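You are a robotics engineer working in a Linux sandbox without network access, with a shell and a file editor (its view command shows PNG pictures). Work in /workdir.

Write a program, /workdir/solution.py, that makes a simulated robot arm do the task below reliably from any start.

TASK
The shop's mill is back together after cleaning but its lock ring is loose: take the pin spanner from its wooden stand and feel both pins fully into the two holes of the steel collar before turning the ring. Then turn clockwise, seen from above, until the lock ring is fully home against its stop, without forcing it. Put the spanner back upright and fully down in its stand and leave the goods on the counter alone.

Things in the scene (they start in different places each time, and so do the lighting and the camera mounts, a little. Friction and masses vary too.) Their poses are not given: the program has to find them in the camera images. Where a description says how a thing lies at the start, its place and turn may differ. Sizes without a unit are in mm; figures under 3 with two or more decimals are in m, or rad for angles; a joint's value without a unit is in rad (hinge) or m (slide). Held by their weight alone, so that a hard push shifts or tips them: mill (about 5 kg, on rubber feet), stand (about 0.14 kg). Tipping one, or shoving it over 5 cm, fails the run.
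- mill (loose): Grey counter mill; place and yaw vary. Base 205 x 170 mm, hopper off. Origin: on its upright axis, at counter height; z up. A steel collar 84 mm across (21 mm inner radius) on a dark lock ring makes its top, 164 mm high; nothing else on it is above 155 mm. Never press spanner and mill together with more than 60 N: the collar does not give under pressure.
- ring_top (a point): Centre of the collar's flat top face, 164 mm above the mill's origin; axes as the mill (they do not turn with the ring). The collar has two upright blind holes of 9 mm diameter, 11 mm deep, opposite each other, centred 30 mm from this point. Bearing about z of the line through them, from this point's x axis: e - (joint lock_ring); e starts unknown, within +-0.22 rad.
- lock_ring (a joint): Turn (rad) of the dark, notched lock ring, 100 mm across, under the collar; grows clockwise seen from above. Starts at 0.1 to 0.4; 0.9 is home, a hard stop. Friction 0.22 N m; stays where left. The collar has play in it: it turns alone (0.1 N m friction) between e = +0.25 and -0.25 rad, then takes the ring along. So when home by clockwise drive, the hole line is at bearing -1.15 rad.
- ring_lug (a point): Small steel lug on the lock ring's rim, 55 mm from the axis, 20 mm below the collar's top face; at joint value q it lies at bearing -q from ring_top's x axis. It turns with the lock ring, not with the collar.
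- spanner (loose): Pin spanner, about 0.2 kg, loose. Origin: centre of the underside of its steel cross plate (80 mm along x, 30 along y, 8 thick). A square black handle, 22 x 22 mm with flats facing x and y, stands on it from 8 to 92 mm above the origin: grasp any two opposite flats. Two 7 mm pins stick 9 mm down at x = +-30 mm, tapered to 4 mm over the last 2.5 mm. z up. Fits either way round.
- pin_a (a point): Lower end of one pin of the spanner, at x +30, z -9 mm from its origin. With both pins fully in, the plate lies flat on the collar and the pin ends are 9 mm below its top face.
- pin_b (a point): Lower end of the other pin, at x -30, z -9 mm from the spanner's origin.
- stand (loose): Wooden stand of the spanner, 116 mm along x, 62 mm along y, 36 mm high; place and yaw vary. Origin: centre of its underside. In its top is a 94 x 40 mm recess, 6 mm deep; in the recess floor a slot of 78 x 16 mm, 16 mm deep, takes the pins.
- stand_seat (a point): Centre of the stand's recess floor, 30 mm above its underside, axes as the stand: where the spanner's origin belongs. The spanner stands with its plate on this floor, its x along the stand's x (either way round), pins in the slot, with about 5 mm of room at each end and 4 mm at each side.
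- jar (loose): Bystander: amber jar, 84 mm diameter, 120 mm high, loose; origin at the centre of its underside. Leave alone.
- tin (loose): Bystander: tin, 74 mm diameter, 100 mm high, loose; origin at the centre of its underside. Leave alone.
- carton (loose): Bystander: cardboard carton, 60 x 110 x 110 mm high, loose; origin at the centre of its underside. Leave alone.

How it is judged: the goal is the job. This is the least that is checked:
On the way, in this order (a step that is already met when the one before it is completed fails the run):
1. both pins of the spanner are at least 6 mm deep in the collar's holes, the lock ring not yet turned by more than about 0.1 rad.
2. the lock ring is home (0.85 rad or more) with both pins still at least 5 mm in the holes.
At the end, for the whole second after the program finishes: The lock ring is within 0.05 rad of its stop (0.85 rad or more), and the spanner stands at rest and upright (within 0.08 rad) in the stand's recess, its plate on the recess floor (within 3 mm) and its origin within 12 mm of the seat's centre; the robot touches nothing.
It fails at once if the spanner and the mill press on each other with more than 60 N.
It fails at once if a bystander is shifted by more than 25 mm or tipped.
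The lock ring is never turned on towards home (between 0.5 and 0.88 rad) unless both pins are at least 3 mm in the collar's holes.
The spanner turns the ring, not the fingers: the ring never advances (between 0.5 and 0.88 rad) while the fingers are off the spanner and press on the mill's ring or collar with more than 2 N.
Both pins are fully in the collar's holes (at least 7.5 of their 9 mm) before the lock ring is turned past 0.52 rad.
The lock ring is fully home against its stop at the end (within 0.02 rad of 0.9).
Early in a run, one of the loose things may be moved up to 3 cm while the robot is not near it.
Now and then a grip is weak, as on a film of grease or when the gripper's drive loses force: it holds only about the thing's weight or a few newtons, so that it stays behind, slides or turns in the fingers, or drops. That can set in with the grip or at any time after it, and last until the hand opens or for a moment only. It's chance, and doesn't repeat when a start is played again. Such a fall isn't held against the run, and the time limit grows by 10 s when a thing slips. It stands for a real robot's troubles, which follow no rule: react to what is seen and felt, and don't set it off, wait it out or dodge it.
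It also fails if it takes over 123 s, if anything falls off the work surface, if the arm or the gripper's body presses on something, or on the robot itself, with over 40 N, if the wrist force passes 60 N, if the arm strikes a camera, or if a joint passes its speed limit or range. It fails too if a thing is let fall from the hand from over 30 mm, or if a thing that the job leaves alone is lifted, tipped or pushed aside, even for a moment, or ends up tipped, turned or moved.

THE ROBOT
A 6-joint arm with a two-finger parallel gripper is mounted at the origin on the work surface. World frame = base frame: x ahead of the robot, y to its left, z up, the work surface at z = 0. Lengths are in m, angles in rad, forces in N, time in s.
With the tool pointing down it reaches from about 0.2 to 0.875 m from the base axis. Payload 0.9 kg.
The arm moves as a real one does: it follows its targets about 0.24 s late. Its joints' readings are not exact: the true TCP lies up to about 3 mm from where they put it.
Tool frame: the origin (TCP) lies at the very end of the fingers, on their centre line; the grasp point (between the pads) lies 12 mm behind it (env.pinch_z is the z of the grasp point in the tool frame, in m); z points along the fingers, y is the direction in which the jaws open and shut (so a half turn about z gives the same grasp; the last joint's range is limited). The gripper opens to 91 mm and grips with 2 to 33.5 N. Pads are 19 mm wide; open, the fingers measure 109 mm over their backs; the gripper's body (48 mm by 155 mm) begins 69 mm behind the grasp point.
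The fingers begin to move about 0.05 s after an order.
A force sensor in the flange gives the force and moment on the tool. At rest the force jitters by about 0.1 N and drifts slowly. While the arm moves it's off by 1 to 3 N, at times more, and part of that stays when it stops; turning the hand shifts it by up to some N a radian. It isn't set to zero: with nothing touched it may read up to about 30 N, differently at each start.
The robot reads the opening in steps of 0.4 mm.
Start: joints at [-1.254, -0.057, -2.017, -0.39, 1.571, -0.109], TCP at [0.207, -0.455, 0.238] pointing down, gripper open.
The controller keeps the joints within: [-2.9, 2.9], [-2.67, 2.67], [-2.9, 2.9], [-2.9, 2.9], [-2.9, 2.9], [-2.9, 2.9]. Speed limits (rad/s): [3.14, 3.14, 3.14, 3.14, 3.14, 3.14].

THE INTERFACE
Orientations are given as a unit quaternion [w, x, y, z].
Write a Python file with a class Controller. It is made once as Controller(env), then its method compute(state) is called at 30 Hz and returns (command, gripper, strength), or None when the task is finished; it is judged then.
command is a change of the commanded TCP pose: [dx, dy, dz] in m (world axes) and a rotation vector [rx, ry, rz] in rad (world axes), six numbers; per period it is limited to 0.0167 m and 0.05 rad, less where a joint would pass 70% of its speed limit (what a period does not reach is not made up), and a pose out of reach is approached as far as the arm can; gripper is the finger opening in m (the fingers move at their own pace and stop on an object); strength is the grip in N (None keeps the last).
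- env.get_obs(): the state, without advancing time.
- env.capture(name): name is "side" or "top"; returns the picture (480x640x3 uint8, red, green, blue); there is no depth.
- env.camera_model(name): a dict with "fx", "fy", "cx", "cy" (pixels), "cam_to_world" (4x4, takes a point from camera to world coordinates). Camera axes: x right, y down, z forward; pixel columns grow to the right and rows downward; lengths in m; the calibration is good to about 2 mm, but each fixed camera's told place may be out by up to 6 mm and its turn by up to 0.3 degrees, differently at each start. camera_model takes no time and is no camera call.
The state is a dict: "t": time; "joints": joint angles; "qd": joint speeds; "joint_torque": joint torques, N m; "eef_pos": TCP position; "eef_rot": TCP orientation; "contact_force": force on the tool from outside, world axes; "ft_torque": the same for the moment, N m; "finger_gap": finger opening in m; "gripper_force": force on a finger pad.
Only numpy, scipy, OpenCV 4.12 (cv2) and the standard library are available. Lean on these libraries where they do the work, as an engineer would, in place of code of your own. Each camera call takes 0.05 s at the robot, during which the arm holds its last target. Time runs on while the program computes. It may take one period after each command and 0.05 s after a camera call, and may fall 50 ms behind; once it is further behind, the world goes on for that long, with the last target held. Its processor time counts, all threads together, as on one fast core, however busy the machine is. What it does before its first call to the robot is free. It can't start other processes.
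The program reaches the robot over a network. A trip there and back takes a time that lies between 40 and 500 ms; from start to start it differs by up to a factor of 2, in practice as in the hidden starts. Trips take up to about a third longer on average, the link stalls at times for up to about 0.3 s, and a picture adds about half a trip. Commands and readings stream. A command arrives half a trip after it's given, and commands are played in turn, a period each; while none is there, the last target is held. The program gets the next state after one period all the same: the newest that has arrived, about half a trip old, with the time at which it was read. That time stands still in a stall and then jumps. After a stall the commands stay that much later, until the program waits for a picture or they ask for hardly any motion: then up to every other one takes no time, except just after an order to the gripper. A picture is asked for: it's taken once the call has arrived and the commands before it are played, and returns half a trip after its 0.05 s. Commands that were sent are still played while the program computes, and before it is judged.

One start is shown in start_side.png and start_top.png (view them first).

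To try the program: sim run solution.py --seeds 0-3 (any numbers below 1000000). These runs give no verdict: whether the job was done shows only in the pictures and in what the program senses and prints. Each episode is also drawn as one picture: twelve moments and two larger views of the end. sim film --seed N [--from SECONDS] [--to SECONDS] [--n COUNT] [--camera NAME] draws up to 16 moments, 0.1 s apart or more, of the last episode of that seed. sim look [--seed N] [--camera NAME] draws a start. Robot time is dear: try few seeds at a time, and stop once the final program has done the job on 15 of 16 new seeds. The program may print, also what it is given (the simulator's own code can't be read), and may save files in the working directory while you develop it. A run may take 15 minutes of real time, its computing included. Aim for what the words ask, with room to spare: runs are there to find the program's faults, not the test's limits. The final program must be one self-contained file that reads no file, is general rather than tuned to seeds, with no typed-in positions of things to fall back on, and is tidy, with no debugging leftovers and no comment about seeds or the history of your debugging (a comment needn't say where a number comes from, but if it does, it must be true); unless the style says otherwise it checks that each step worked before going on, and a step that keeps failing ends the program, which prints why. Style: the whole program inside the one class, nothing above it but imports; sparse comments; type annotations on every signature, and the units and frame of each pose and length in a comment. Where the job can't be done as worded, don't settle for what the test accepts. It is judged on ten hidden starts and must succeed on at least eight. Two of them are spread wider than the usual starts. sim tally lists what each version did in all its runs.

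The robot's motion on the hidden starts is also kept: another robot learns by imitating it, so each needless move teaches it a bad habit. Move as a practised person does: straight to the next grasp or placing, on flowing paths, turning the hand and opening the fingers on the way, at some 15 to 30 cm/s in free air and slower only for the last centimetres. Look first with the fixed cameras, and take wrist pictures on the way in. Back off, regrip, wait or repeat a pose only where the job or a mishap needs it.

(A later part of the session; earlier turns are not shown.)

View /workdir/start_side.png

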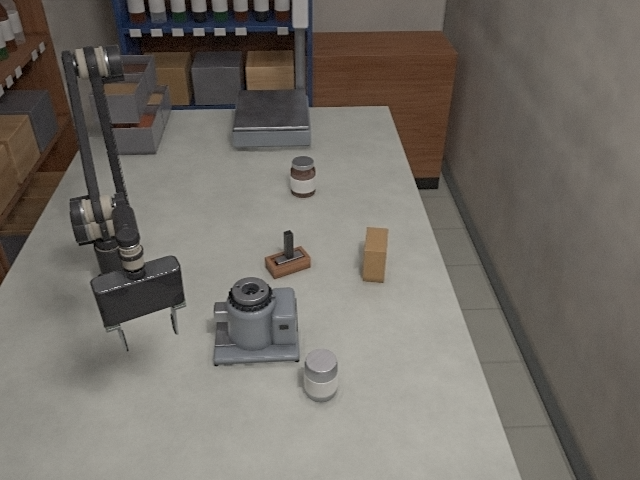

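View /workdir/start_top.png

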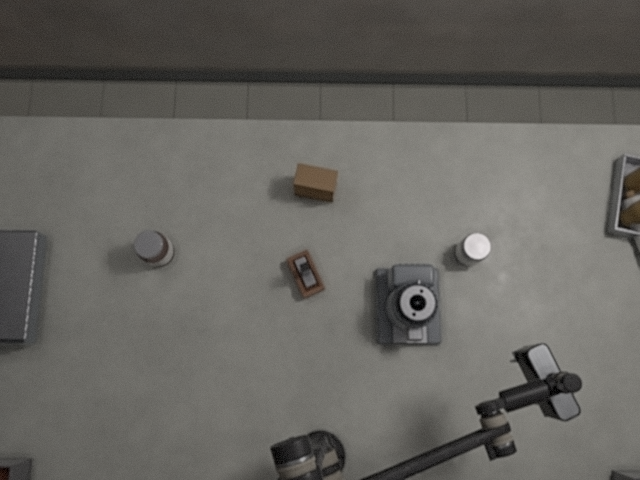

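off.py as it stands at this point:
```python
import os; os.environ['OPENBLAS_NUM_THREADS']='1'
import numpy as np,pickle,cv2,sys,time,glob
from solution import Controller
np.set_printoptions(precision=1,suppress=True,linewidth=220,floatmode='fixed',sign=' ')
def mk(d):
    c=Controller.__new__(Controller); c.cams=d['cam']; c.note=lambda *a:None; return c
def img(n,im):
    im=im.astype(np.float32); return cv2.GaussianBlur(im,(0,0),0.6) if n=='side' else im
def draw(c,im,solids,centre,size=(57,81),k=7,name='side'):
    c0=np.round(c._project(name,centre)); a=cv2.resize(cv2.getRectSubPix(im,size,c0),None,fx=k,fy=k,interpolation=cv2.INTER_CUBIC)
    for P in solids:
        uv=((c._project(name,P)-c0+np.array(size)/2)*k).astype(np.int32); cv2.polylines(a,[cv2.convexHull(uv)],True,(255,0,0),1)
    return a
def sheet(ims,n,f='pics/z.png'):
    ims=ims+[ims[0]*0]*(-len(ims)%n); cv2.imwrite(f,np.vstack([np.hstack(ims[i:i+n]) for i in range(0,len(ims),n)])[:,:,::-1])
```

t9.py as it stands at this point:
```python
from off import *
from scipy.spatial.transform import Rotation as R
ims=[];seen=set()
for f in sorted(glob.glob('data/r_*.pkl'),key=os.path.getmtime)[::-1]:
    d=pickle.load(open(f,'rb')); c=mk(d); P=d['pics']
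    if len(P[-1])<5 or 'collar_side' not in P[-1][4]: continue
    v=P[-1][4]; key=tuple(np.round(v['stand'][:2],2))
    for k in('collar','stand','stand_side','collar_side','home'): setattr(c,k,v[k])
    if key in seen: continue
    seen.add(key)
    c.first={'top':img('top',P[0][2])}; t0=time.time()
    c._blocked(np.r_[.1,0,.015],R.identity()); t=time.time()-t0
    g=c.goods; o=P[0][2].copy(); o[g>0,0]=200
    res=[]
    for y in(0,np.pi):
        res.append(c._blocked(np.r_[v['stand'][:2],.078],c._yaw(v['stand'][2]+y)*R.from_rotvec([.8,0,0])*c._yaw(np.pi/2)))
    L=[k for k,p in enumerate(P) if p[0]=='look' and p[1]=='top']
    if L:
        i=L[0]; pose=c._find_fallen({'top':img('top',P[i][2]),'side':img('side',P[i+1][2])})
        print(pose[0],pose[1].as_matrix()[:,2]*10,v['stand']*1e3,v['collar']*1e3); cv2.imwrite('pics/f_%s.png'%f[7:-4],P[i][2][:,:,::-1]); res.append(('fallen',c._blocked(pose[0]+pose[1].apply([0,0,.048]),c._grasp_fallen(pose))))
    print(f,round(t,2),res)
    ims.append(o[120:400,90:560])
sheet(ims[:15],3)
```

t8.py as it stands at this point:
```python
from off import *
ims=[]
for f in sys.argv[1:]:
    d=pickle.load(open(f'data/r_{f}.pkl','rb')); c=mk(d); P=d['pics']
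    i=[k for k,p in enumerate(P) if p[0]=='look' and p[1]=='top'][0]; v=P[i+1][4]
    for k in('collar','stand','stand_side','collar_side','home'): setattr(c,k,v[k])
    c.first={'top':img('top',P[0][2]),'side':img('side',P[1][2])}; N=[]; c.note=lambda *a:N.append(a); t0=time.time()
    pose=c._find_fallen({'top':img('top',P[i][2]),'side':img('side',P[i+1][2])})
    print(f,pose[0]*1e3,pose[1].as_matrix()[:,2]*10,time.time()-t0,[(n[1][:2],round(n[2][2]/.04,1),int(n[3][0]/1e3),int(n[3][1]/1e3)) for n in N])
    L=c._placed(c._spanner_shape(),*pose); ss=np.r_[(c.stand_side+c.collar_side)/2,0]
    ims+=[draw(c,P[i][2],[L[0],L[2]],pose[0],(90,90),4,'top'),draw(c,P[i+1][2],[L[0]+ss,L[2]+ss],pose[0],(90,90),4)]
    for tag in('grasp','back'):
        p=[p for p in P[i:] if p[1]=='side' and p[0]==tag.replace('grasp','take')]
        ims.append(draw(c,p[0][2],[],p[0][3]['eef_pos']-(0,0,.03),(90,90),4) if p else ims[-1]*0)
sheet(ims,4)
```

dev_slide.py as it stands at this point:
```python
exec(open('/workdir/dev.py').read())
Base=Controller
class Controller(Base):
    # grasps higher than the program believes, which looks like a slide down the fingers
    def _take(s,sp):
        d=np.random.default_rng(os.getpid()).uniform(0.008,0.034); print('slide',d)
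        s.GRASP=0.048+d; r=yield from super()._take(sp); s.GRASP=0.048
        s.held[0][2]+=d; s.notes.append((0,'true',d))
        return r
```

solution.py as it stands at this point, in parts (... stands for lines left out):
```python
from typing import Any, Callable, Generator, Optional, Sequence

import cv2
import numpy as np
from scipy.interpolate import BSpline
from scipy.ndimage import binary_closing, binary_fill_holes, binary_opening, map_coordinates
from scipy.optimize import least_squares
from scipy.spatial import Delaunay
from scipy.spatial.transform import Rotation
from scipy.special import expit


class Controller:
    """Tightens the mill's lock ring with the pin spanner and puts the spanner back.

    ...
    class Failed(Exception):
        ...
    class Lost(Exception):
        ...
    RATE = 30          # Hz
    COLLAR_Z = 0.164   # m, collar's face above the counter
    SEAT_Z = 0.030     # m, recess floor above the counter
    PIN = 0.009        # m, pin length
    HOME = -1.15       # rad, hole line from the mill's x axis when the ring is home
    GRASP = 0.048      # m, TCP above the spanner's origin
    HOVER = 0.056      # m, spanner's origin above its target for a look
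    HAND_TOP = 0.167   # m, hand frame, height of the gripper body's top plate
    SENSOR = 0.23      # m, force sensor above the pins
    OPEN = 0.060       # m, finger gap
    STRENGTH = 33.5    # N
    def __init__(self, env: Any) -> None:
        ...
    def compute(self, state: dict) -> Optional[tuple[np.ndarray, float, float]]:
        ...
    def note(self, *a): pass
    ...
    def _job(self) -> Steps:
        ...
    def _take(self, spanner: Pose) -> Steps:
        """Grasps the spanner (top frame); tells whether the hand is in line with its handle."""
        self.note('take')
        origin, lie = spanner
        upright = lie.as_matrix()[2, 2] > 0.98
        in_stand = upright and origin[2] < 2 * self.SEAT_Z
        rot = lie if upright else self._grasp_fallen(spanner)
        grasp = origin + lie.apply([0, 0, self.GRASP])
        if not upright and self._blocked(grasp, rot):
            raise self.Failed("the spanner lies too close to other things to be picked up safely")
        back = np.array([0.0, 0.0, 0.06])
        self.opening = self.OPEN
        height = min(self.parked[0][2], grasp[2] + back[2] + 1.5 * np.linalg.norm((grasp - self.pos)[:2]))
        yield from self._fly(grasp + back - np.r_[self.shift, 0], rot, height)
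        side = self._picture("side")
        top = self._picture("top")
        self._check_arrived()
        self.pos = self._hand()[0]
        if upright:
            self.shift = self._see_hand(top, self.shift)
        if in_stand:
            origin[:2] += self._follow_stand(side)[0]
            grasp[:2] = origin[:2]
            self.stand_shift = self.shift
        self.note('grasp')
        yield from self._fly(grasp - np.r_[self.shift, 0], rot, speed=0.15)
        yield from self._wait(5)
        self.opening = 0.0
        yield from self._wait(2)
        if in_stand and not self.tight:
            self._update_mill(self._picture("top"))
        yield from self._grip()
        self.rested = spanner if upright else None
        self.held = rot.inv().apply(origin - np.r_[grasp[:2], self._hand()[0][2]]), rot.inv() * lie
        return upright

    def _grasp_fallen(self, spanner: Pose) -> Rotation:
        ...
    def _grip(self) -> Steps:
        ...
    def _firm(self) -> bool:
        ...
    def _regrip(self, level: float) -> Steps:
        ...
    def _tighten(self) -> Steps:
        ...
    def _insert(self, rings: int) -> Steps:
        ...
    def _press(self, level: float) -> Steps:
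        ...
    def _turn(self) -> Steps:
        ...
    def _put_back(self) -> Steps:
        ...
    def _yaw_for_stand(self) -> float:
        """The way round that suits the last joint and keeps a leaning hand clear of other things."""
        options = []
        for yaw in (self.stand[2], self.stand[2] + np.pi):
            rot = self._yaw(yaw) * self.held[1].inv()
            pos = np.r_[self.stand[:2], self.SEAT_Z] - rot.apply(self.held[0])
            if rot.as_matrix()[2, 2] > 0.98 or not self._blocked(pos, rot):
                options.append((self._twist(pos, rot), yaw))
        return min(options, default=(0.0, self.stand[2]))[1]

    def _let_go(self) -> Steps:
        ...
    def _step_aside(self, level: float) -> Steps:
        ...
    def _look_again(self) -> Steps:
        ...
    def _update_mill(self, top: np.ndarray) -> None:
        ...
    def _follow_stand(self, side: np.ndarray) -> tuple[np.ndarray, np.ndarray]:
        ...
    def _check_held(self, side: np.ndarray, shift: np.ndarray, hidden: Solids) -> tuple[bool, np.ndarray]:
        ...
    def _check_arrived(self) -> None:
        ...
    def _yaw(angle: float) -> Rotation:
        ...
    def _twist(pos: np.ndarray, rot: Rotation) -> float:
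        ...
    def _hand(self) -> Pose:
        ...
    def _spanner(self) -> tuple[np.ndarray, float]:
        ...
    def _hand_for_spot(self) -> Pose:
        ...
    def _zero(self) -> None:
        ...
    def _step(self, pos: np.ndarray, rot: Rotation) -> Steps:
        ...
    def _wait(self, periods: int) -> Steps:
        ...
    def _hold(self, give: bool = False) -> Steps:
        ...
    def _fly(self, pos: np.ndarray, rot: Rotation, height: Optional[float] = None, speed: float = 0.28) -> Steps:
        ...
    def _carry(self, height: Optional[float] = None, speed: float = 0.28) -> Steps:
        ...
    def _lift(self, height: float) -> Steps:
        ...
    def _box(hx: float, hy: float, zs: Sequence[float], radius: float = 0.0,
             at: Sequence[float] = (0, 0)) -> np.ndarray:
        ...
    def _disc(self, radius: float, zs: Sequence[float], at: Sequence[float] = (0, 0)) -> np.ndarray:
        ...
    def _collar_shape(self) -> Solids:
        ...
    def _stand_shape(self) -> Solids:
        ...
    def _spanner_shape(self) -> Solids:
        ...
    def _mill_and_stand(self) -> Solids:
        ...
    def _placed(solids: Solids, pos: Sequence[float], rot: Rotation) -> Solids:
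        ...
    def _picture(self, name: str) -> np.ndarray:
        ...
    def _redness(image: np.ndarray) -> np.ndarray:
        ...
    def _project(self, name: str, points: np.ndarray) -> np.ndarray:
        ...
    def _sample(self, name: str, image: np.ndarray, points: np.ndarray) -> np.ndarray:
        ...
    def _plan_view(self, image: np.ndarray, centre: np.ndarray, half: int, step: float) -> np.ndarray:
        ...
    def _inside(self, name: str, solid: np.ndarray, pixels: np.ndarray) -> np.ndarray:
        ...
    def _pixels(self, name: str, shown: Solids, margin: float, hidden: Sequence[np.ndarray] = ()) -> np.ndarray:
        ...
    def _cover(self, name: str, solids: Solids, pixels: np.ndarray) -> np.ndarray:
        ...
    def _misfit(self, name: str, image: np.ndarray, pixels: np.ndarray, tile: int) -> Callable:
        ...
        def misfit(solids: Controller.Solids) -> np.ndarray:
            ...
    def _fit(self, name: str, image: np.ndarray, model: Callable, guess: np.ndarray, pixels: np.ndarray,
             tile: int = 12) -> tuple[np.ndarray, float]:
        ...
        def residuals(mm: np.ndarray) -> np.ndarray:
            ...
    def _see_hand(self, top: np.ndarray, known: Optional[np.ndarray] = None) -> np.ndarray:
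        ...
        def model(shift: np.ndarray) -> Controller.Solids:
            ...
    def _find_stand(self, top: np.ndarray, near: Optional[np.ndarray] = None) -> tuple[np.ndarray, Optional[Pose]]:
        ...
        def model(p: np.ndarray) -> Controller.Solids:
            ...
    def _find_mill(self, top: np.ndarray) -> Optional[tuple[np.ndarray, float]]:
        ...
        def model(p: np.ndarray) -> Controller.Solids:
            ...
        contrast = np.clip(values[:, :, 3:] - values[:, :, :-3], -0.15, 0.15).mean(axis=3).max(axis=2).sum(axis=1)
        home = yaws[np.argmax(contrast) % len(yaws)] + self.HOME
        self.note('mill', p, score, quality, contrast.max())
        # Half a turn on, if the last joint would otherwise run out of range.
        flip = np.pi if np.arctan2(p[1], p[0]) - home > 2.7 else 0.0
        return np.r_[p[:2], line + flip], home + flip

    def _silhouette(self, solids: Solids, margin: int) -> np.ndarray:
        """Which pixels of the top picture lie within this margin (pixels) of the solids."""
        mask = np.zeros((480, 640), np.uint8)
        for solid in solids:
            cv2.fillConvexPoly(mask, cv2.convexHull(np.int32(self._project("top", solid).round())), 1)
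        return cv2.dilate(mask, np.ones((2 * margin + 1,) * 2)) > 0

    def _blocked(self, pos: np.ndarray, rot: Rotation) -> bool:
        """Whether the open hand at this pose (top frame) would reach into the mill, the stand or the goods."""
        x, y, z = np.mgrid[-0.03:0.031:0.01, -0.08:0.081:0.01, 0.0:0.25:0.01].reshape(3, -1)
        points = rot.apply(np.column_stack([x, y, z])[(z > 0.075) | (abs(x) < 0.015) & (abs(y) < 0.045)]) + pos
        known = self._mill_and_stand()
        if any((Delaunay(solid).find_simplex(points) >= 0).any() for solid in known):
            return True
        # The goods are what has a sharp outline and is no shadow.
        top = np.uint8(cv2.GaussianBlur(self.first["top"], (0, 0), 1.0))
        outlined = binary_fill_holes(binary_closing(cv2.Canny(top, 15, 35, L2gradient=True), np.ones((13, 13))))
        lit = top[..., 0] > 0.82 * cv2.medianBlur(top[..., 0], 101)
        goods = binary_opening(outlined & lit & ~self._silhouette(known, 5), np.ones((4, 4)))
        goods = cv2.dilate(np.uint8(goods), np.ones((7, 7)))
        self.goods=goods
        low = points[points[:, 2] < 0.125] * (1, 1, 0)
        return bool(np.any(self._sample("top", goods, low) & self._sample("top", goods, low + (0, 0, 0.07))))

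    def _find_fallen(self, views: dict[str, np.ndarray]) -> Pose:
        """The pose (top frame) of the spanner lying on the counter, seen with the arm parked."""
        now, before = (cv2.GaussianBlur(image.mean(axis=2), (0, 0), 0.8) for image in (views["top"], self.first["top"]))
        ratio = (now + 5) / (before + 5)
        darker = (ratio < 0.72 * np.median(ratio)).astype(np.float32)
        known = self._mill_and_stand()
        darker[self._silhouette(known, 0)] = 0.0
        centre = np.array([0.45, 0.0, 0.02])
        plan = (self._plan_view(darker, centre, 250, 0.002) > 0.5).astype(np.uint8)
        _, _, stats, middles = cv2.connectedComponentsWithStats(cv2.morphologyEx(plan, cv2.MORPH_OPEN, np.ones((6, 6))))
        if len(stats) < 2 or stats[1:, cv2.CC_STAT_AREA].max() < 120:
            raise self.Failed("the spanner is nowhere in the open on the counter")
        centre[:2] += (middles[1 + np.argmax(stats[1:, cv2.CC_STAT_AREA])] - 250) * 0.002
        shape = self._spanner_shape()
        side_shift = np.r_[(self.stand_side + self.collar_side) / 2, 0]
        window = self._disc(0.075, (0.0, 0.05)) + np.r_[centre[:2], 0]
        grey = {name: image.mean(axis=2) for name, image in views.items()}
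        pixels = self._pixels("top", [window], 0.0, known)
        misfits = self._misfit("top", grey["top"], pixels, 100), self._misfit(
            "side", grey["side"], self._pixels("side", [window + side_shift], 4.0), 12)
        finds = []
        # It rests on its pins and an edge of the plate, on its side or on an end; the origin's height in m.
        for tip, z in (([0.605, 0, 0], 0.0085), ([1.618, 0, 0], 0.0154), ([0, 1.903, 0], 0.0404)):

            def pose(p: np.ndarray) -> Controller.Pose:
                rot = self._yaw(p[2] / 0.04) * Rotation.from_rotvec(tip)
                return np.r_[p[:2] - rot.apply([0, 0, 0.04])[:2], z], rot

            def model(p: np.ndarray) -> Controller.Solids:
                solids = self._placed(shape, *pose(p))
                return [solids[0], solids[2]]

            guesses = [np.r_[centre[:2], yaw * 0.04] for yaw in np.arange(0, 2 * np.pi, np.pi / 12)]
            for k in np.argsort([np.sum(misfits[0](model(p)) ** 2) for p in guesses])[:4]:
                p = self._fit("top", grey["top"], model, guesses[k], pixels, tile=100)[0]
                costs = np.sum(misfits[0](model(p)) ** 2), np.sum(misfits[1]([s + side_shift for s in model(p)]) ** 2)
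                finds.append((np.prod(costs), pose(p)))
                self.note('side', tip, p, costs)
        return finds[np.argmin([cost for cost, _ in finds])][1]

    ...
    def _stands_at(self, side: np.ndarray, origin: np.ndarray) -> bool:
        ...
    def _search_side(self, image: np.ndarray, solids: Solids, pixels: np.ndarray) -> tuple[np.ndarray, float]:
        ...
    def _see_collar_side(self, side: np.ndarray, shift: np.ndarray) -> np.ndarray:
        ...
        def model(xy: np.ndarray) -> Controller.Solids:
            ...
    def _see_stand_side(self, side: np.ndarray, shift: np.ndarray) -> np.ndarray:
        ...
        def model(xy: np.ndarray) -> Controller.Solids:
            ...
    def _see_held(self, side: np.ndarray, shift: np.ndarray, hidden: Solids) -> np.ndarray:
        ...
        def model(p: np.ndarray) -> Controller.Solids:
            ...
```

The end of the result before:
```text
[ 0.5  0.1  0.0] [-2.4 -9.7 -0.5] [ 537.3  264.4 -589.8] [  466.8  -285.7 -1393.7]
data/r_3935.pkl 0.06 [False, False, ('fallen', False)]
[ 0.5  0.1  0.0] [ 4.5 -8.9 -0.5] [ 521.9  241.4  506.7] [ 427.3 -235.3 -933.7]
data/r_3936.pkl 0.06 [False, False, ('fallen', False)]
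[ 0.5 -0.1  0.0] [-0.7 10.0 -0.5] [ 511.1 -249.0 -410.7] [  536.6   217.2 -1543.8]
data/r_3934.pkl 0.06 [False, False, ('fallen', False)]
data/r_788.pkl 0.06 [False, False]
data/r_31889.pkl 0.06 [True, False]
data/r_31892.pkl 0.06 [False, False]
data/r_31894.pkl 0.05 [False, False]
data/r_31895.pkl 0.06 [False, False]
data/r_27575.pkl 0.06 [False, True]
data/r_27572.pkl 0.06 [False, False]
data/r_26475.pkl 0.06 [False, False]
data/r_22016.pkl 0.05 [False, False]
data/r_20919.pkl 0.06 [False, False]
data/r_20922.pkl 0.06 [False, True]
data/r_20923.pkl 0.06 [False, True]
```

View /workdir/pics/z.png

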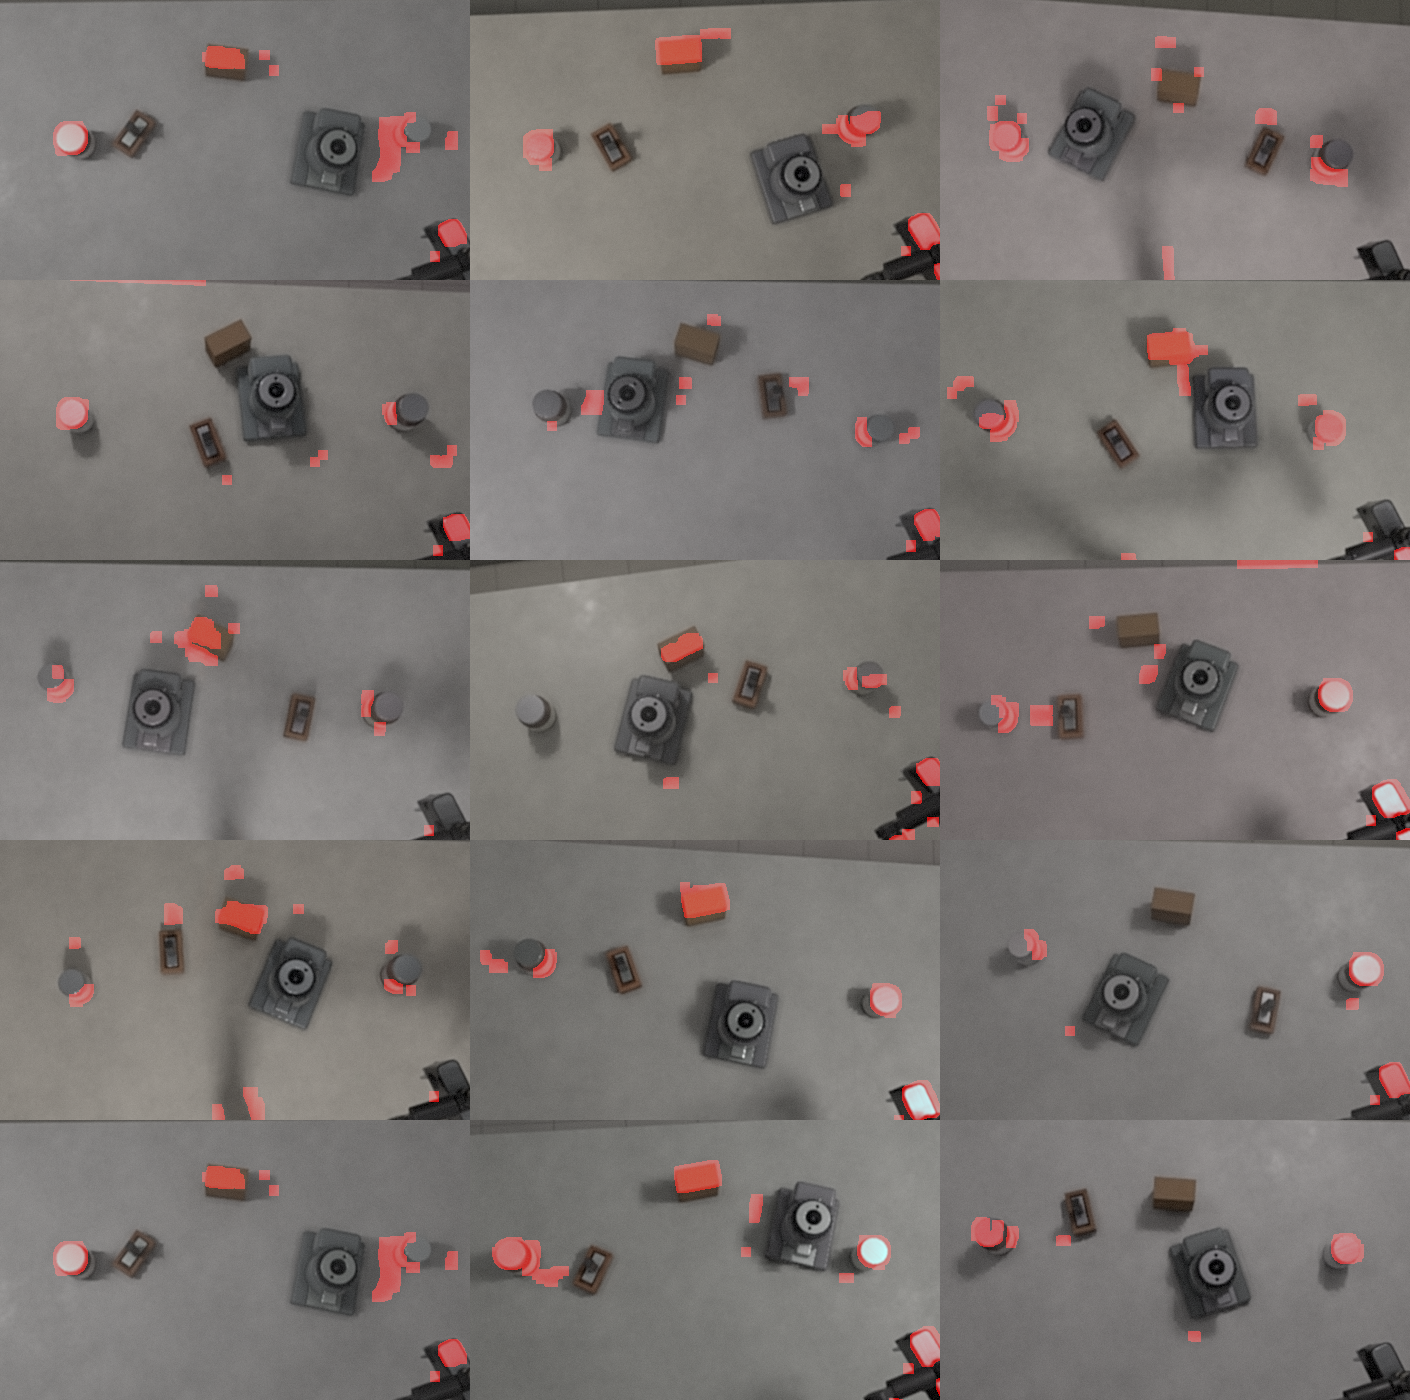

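```bash
cd /workdir && python3 - <<'E'
s=open('solution.py').read()
a=s.index('        known = self._mill_and_stand()\n        if any('); b=s.index('    def _find_fallen(self')
s=s[:a]+'''        if any((Delaunay(solid).find_simplex(points) >= 0).any() for solid in self._mill_and_stand()):
            return True
        low = points[(points[:, 2] < 0.125) & (np.linalg.norm(points[:, :2] - self.stand[:2], axis=1) > 0.07)]
        return bool(self._tall(low).any())

    def _tall(self, points: np.ndarray) -> np.ndarray:
        """Whether something tall stood at each point's x, y (top frame): both first pictures outline it."""
        tall = np.ones(len(points), bool)
        for name, image in self.first.items():
            edges = cv2.Canny(np.uint8(cv2.GaussianBlur(image, (0, 0), 1.0)), 15, 35, L2gradient=True)
            things = binary_dilation(binary_fill_holes(binary_closing(edges, np.ones((15, 15)))), iterations=2)
            for z in (0.02, 0.055, 0.09):
                tall &= self._sample(name, np.uint8(things), points * (1, 1, 0) + (0, 0, z)) > 0
        return tall

'''+s[b:]
s=s.replace("import binary_closing, binary_fill_holes, binary_opening,","import binary_closing, binary_dilation, binary_fill_holes,")
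a=s.index('    def _silhouette('); b=s.index('    def _blocked(')
s=s[:a]+s[b:]
s=s.replace('''        darker[self._silhouette(known, 0)] = 0.0
''','''        for solid in known:
            cv2.fillConvexPoly(darker, cv2.convexHull(np.int32(self._project("top", solid).round())), 0.0)
''')
open('solution.py','w').write(s)
t=open('t9.py').read()
t=t.replace("c.first={'top':img('top',P[0][2])}","c.first={'top':img('top',P[0][2]),'side':img('side',P[1][2])}")
t=t.replace("g=c.goods; o=P[0][2].copy(); o[g>0,0]=200","G=np.mgrid[.25:.9:.003,-.6:.6:.003,0:1].reshape(3,-1).T; G=G[c._tall(G)]; u=np.clip(c._project('top',G+(0,0,.05)).round().astype(int),0,(639,479)); o=P[0][2].copy(); o[u[:,1],u[:,0],0]=220")
open('t9.py','w').write(t)
E
python3 t9.py
```

View /workdir/pics/z.png

```text
[ 0.5  0.1  0.0] [-2.4 -9.7 -0.5] [ 537.3  264.4 -589.8] [  466.8  -285.7 -1393.7]
data/r_3935.pkl 0.11 [True, True, ('fallen', False)]
[ 0.5  0.1  0.0] [ 4.5 -8.9 -0.5] [ 521.9  241.4  506.7] [ 427.3 -235.3 -933.7]
data/r_3936.pkl 0.11 [True, True, ('fallen', False)]
[ 0.5 -0.1  0.0] [-0.7 10.0 -0.5] [ 511.1 -249.0 -410.7] [  536.6   217.2 -1543.8]
data/r_3934.pkl 0.11 [False, False, ('fallen', False)]
data/r_788.pkl 0.11 [True, False]
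data/r_31889.pkl 0.11 [True, False]
data/r_31892.pkl 0.11 [False, False]
data/r_31894.pkl 0.11 [False, False]
data/r_31895.pkl 0.11 [False, True]
data/r_27575.pkl 0.11 [False, True]
data/r_27572.pkl 0.11 [False, False]
data/r_26475.pkl 0.11 [False, True]
data/r_22016.pkl 0.11 [False, False]
data/r_20919.pkl 0.11 [True, True]
data/r_20922.pkl 0.11 [False, True]
data/r_20923.pkl 0.11 [False, False]
```

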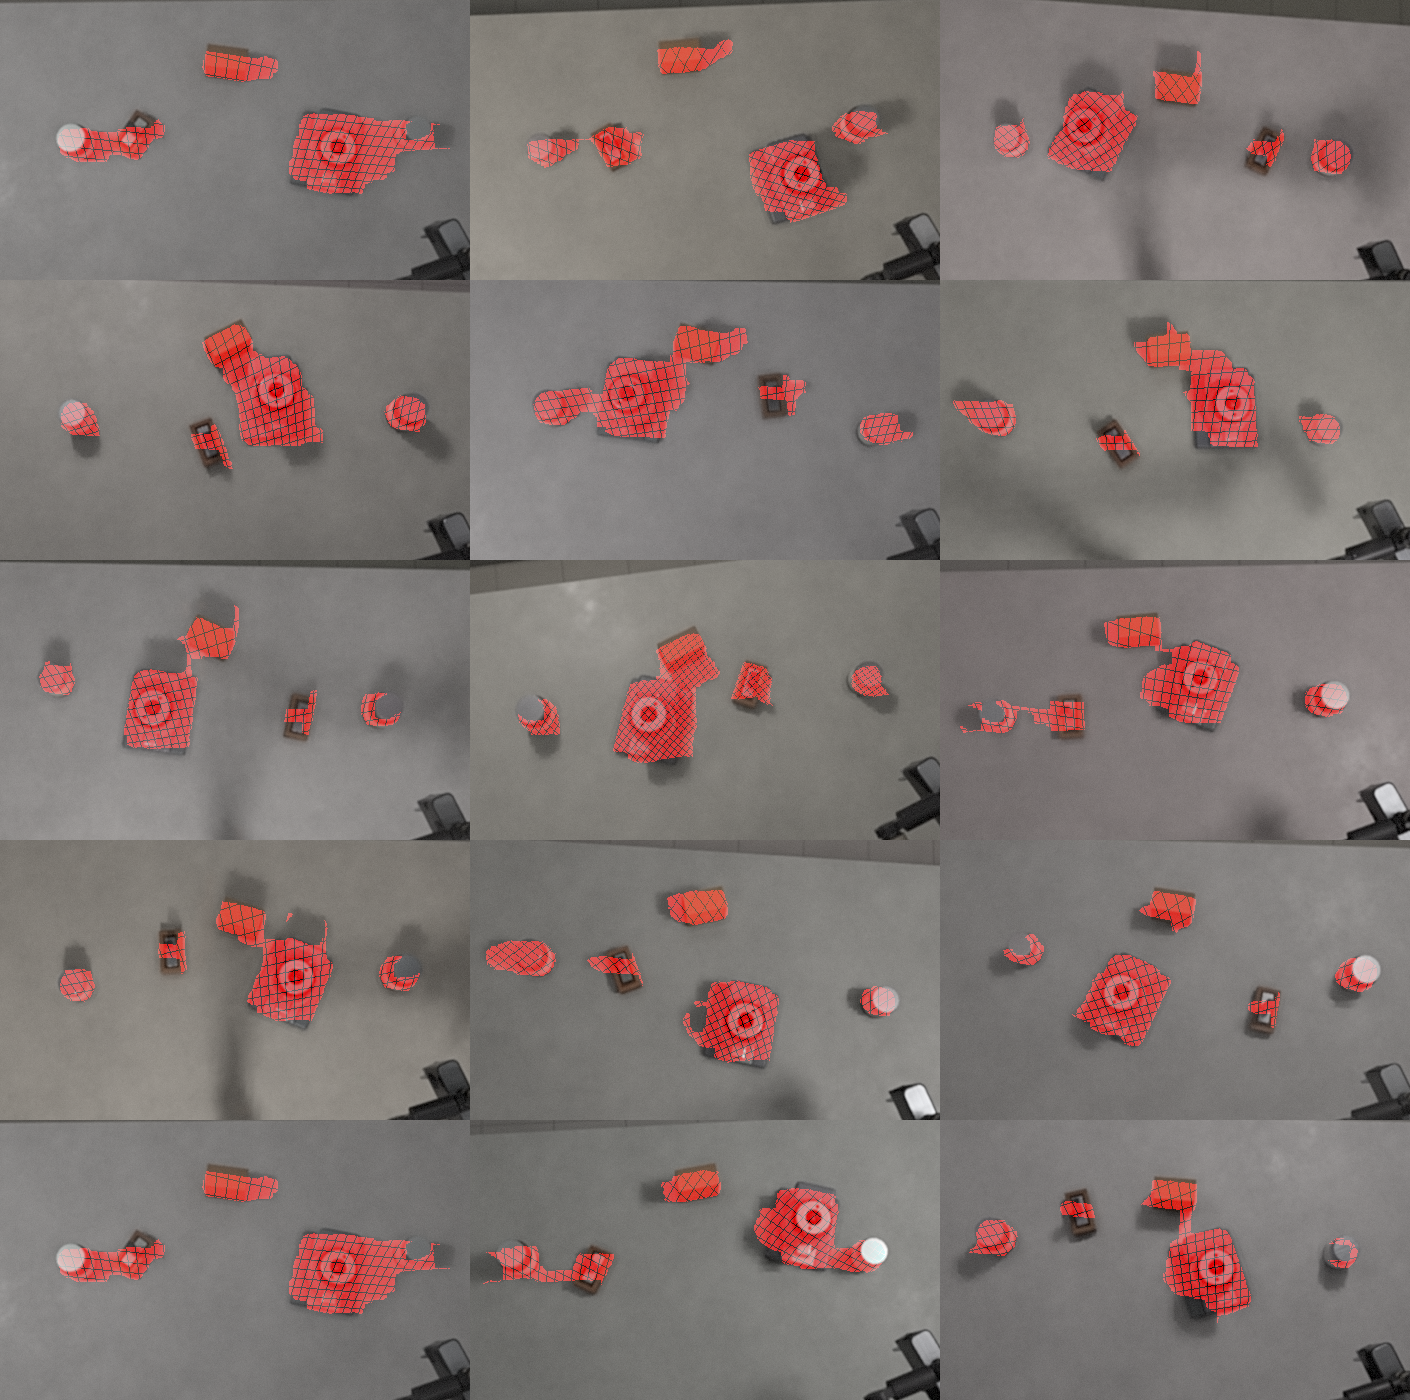

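```bash
cd /workdir && python3 - <<'E'
s=open('solution.py').read()
def rep(a,b):
    global s
    assert s.count(a)==1,(a,s.count(a)); s=s.replace(a,b)
a=s.index('    def _blocked('); b=s.index('    def _tall(')
s=s[:a]+'''    def _overlap(self, pos: np.ndarray, rot: Rotation) -> int:
        """How much (cm3) of the room for the open hand at this pose (top frame) other things take up."""
        x, y, z = np.mgrid[-0.03:0.031:0.01, -0.08:0.081:0.01, 0.0:0.25:0.01].reshape(3, -1)
        points = rot.apply(np.column_stack([x, y, z])[(z > 0.075) | (abs(x) < 0.015) & (abs(y) < 0.045)]) + pos
        known = np.any([Delaunay(solid).find_simplex(points) >= 0 for solid in self._mill_and_stand()], axis=0)
        away = cdist(points[:, :2], [self.stand[:2], self.collar[:2]]) > (0.08, 0.13)
        return int(np.sum(known | away.all(axis=1) & (points[:, 2] < 0.125) & self._tall(points)))

'''+s[b:]
rep("self._blocked(grasp, rot):","self._overlap(grasp, rot) > 3:")
rep('''            if rot.as_matrix()[2, 2] > 0.98 or not self._blocked(pos, rot):
                options.append((self._twist(pos, rot), yaw))
        return min(options, default=(0.0, self.stand[2]))[1]
''','''            leaning = rot.as_matrix()[2, 2] < 0.98
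            options.append((self._overlap(pos, rot) if leaning else 0, self._twist(pos, rot), yaw))
        return min(options)[2]
''')
rep("from scipy.spatial.transform","from scipy.spatial.distance import cdist\nfrom scipy.spatial.transform")
open('solution.py','w').write(s)
E
sed -i 's/_blocked/_overlap/g' t9.py; python3 t9.py | grep data
cat > dev_stay.py <<'E'
exec(open('/workdir/dev.py').read())
Base=Controller
class Controller(Base):
    # the spanner stays behind once in the stand and once on the collar
    left={'carry':1,'back':1}; z0=None
    def compute(s,st):
        r=super().compute(st)
        if r is None: return r
        if s.left.get(s.tag):
            if s.z0 is None: s.z0=s.pos[2]; print('STAY',s.tag)
            if st['eef_pos'][2]-s.z0<0.012: return r[0],0.028,r[2]
            s.left[s.tag]=0; s.z0=None
        return r
E
sim run dev_stay.py --seeds 24-25
```

```text
data/r_3935.pkl 0.11 [1, 11, ('fallen', 0)]
data/r_3936.pkl 0.11 [4, 9, ('fallen', 0)]
data/r_3934.pkl 0.11 [0, 0, ('fallen', 0)]
data/r_788.pkl 0.11 [1, 0]
data/r_31889.pkl 0.11 [4, 0]
data/r_31892.pkl 0.11 [0, 0]
data/r_31894.pkl 0.11 [0, 0]
data/r_31895.pkl 0.11 [0, 1]
data/r_27575.pkl 0.13 [0, 5]
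data/r_27572.pkl 0.11 [0, 0]
data/r_26475.pkl 0.11 [0, 5]
data/r_22016.pkl 0.11 [0, 0]
data/r_20919.pkl 0.11 [1, 13]
data/r_20922.pkl 0.11 [0, 10]
data/r_20923.pkl 0.11 [0, 0]
seed 24: ran (41.01 s, 2.27 s of it while the program computed)
  peaks (forces smoothed over 0.04 s; joint_speed as a share of its limit): {'wrist_N': 13.31, 'joint_speed': 0.26}
  printed:
    0.6 take
    5.0 stand moved? [-0.9911 -4.7049]
    5.0 grasp
    7.3 carry
    STAY carry
    The spanner is out of the fingers; looking for it.
    8.5 look
    8.9 stands 155.2668 38.1912 154.7661
    8.9 take
    10.7 stand moved? [-1.1429 -4.922 ]
    10.7 grasp
    12.4 carry
    15.7 held -3.4514 -0.1728
    15.7 insert [ 0.4481 -0.155 ]
    18.5 pressed 0.4427 0.0328 4.7218 5
    18.5 turn -1.1429
    22.1 stop -0.0502
    22.3 back
    STAY back
    The spanner is out of the fingers; looking for it.
    23.8 look
    27.9 stands 155.1133 34.3893 64.8725
    27.9 take
    30.8 grasp
    32.2 back
    35.3 stand moved? [ 0.8079 -0.6081]
    35.3 held -0.5134 -1.2734
    36.2 place
    38.5 pressed -0.4445 0.0931 7.66 12
    The ring is against its stop and the spanner is back in its stand.
    pid 9453
seed 25: ran (38.28 s, 2.02 s of it while the program computed)
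  peaks (forces smoothed over 0.04 s; joint_speed as a share of its limit): {'wrist_N': 12.49, 'joint_speed': 0.45}
  printed:
    0.6 take
    4.2 stand moved? [-0.0649  0.0336]
    4.2 grasp
    7.5 carry
    STAY carry
    The spanner is out of the fingers; looking for it.
    9.2 look
    9.8 stands 143.3408 67.9263 122.7332
    9.8 take
    12.1 stand moved? [-0.0623  0.0105]
    12.1 grasp
    13.9 carry
    16.8 held 0.5051 -0.9724
    16.8 insert [0.4906 0.0362]
    19.7 pressed 0.4967 0.0769 5.3356 6
    19.7 turn -1.2604
    23.6 stop -0.064
    23.8 back
    STAY back
    The spanner is out of the fingers; looking for it.
    25.0 look
    25.4 stands 150.0121 67.6743 154.0736
    25.4 take
    27.4 grasp
    28.8 back
    32.3 stand moved? [-0.1406  0.4392]
    32.3 held -1.0377 3.992
    33.3 place
    35.6 pressed -0.4913 0.0702 7.6881 12
    The ring is against its stop and the spanner is back in its stand.
    pid 9454
seed 24 drawn, picture: /workdir/pics/film_53_24.png
seed 25 drawn, picture: /workdir/pics/film_53_25.png
2 run
```

View /workdir/pics/film_53_24.png

```bash
cd /workdir && cat > t10.py <<'E'
from off import *
d=pickle.load(open(f'data/r_{sys.argv[1]}.pkl','rb')); c=mk(d); P=d['pics']
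for t,k,a in d['notes']:
    if k in('stand','mill','hand','side'): print('%.1f'%t,k,[np.round(np.array(x)*(1e3 if np.ndim(x) else 1),2).tolist() for x in a])
ims=[]
for p in P[1:]:
    if p[1]=='side':
        v=P[2][4]; c.stand=v['stand']; print(p[0],p[4].get('stand',np.zeros(3))*1e3,p[4].get('stand_side',np.zeros(2))*1e3,c._see_stand_side(img('side',p[2]),v['stand_side'])*1e3)
        L=c._placed(c._stand_shape(),np.r_[c.stand[:2]+v['stand_side'],0],c._yaw(c.stand[2]))
        ims.append(draw(c,p[2],L[:2],np.r_[c.stand[:2],.03],(70,70),6))
sheet(ims,4)
E
python3 t10.py 9453
```

View /workdir/pics/z.png

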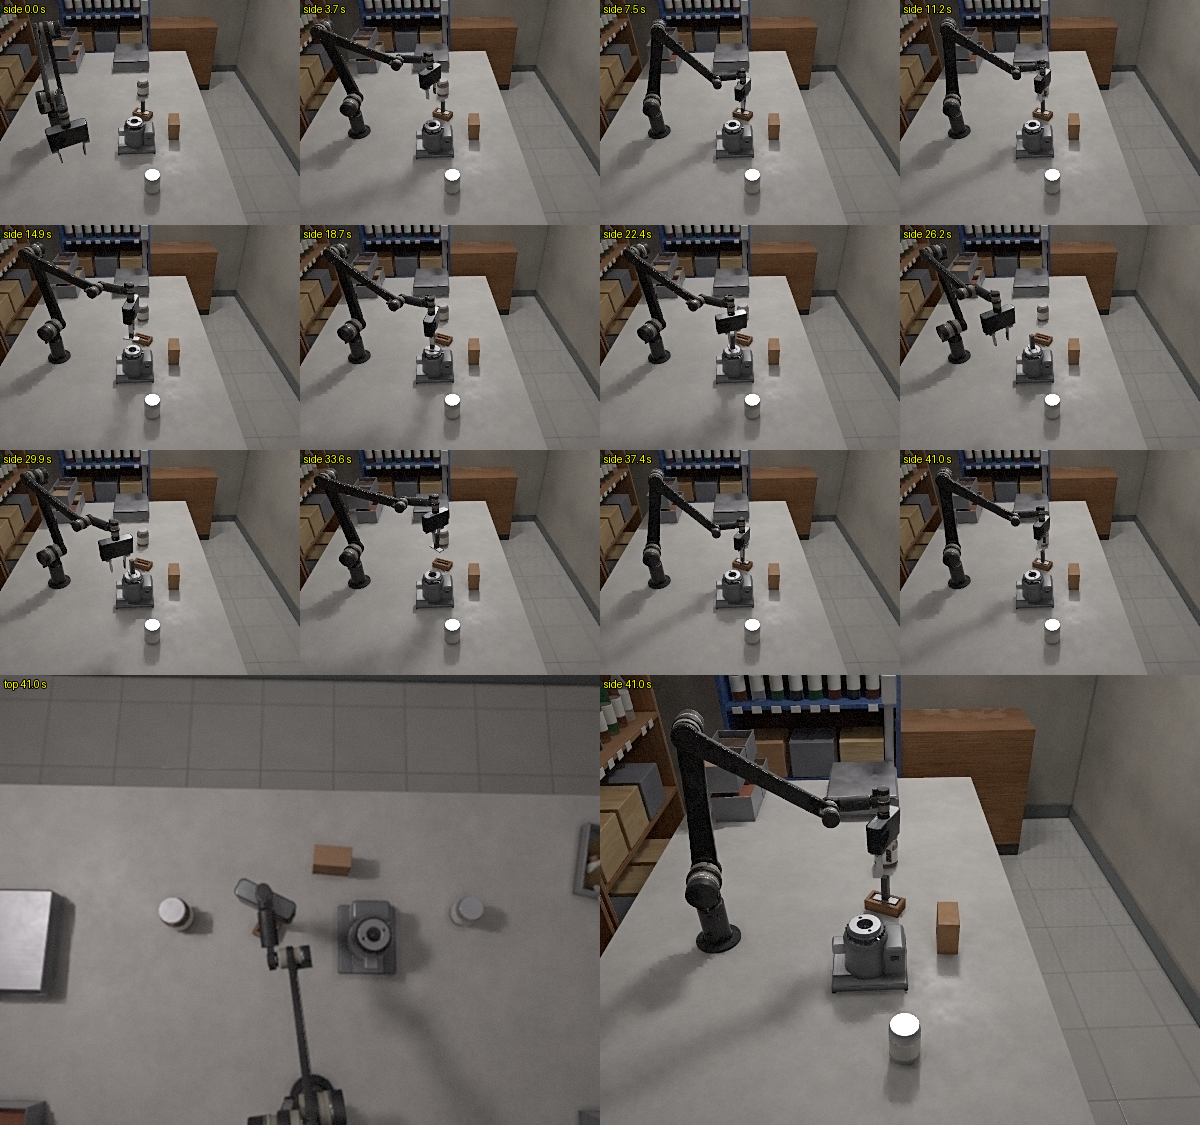

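```text
0.6 hand [[-4.23, 9.39], 0.89]
0.6 stand [[493.58, 140.76, -23.66, 496.5, 141.24], 0.85, 0.9, 0.10000000149011612]
0.6 side [0.47]
5.0 hand [[-6.1, 8.65], 0.96]
5.0 side [0.5]
6.5 mill [[447.2, -116.28, -7.2], 0.87, 0.93, 0.30000001192092896]
6.5 side [0.89]
6.5 mill [[437.75, -144.25, -7.27], 0.86, 0.94, 0.3100000023841858]
10.7 hand [[-5.97, 8.23], 0.95]
10.7 side [0.5]
12.0 mill [[437.68, -144.3, -7.47], 0.87, 0.94, 0.33000001311302185]
15.2 hand [[-5.26, 9.36], 0.87]
15.7 side [0.94]
27.9 stand [[492.05, 139.31, -22.53], 0.84, 0.82, 1.649999976158142]
27.9 side [0.74]
30.8 hand [[-5.92, 8.59], 0.9]
35.3 side [0.81]
start [ 0.0  0.0  0.0] [ 0.0  0.0] [  5.2 -21.0]
take [ 493.6  140.8 -473.3] [  5.3 -20.5] [  4.3 -25.3]
look [ 493.6  140.8 -473.3] [  5.3 -20.5] [  4.2 -25.2]
take [ 493.6  140.8 -473.3] [  5.3 -20.5] [  4.1 -25.5]
carry [ 492.4  135.8 -473.3] [  5.3 -20.5] [  3.3 -22.3]
look [ 492.4  135.8 -473.3] [  5.3 -20.5] [  2.8 -23.5]
take [ 492.1  139.3 -450.7] [  4.3 -22.2] [  2.8 -23.5]
back [ 492.1  139.3 -450.7] [  4.3 -22.2] [  3.5 -23.9]
```

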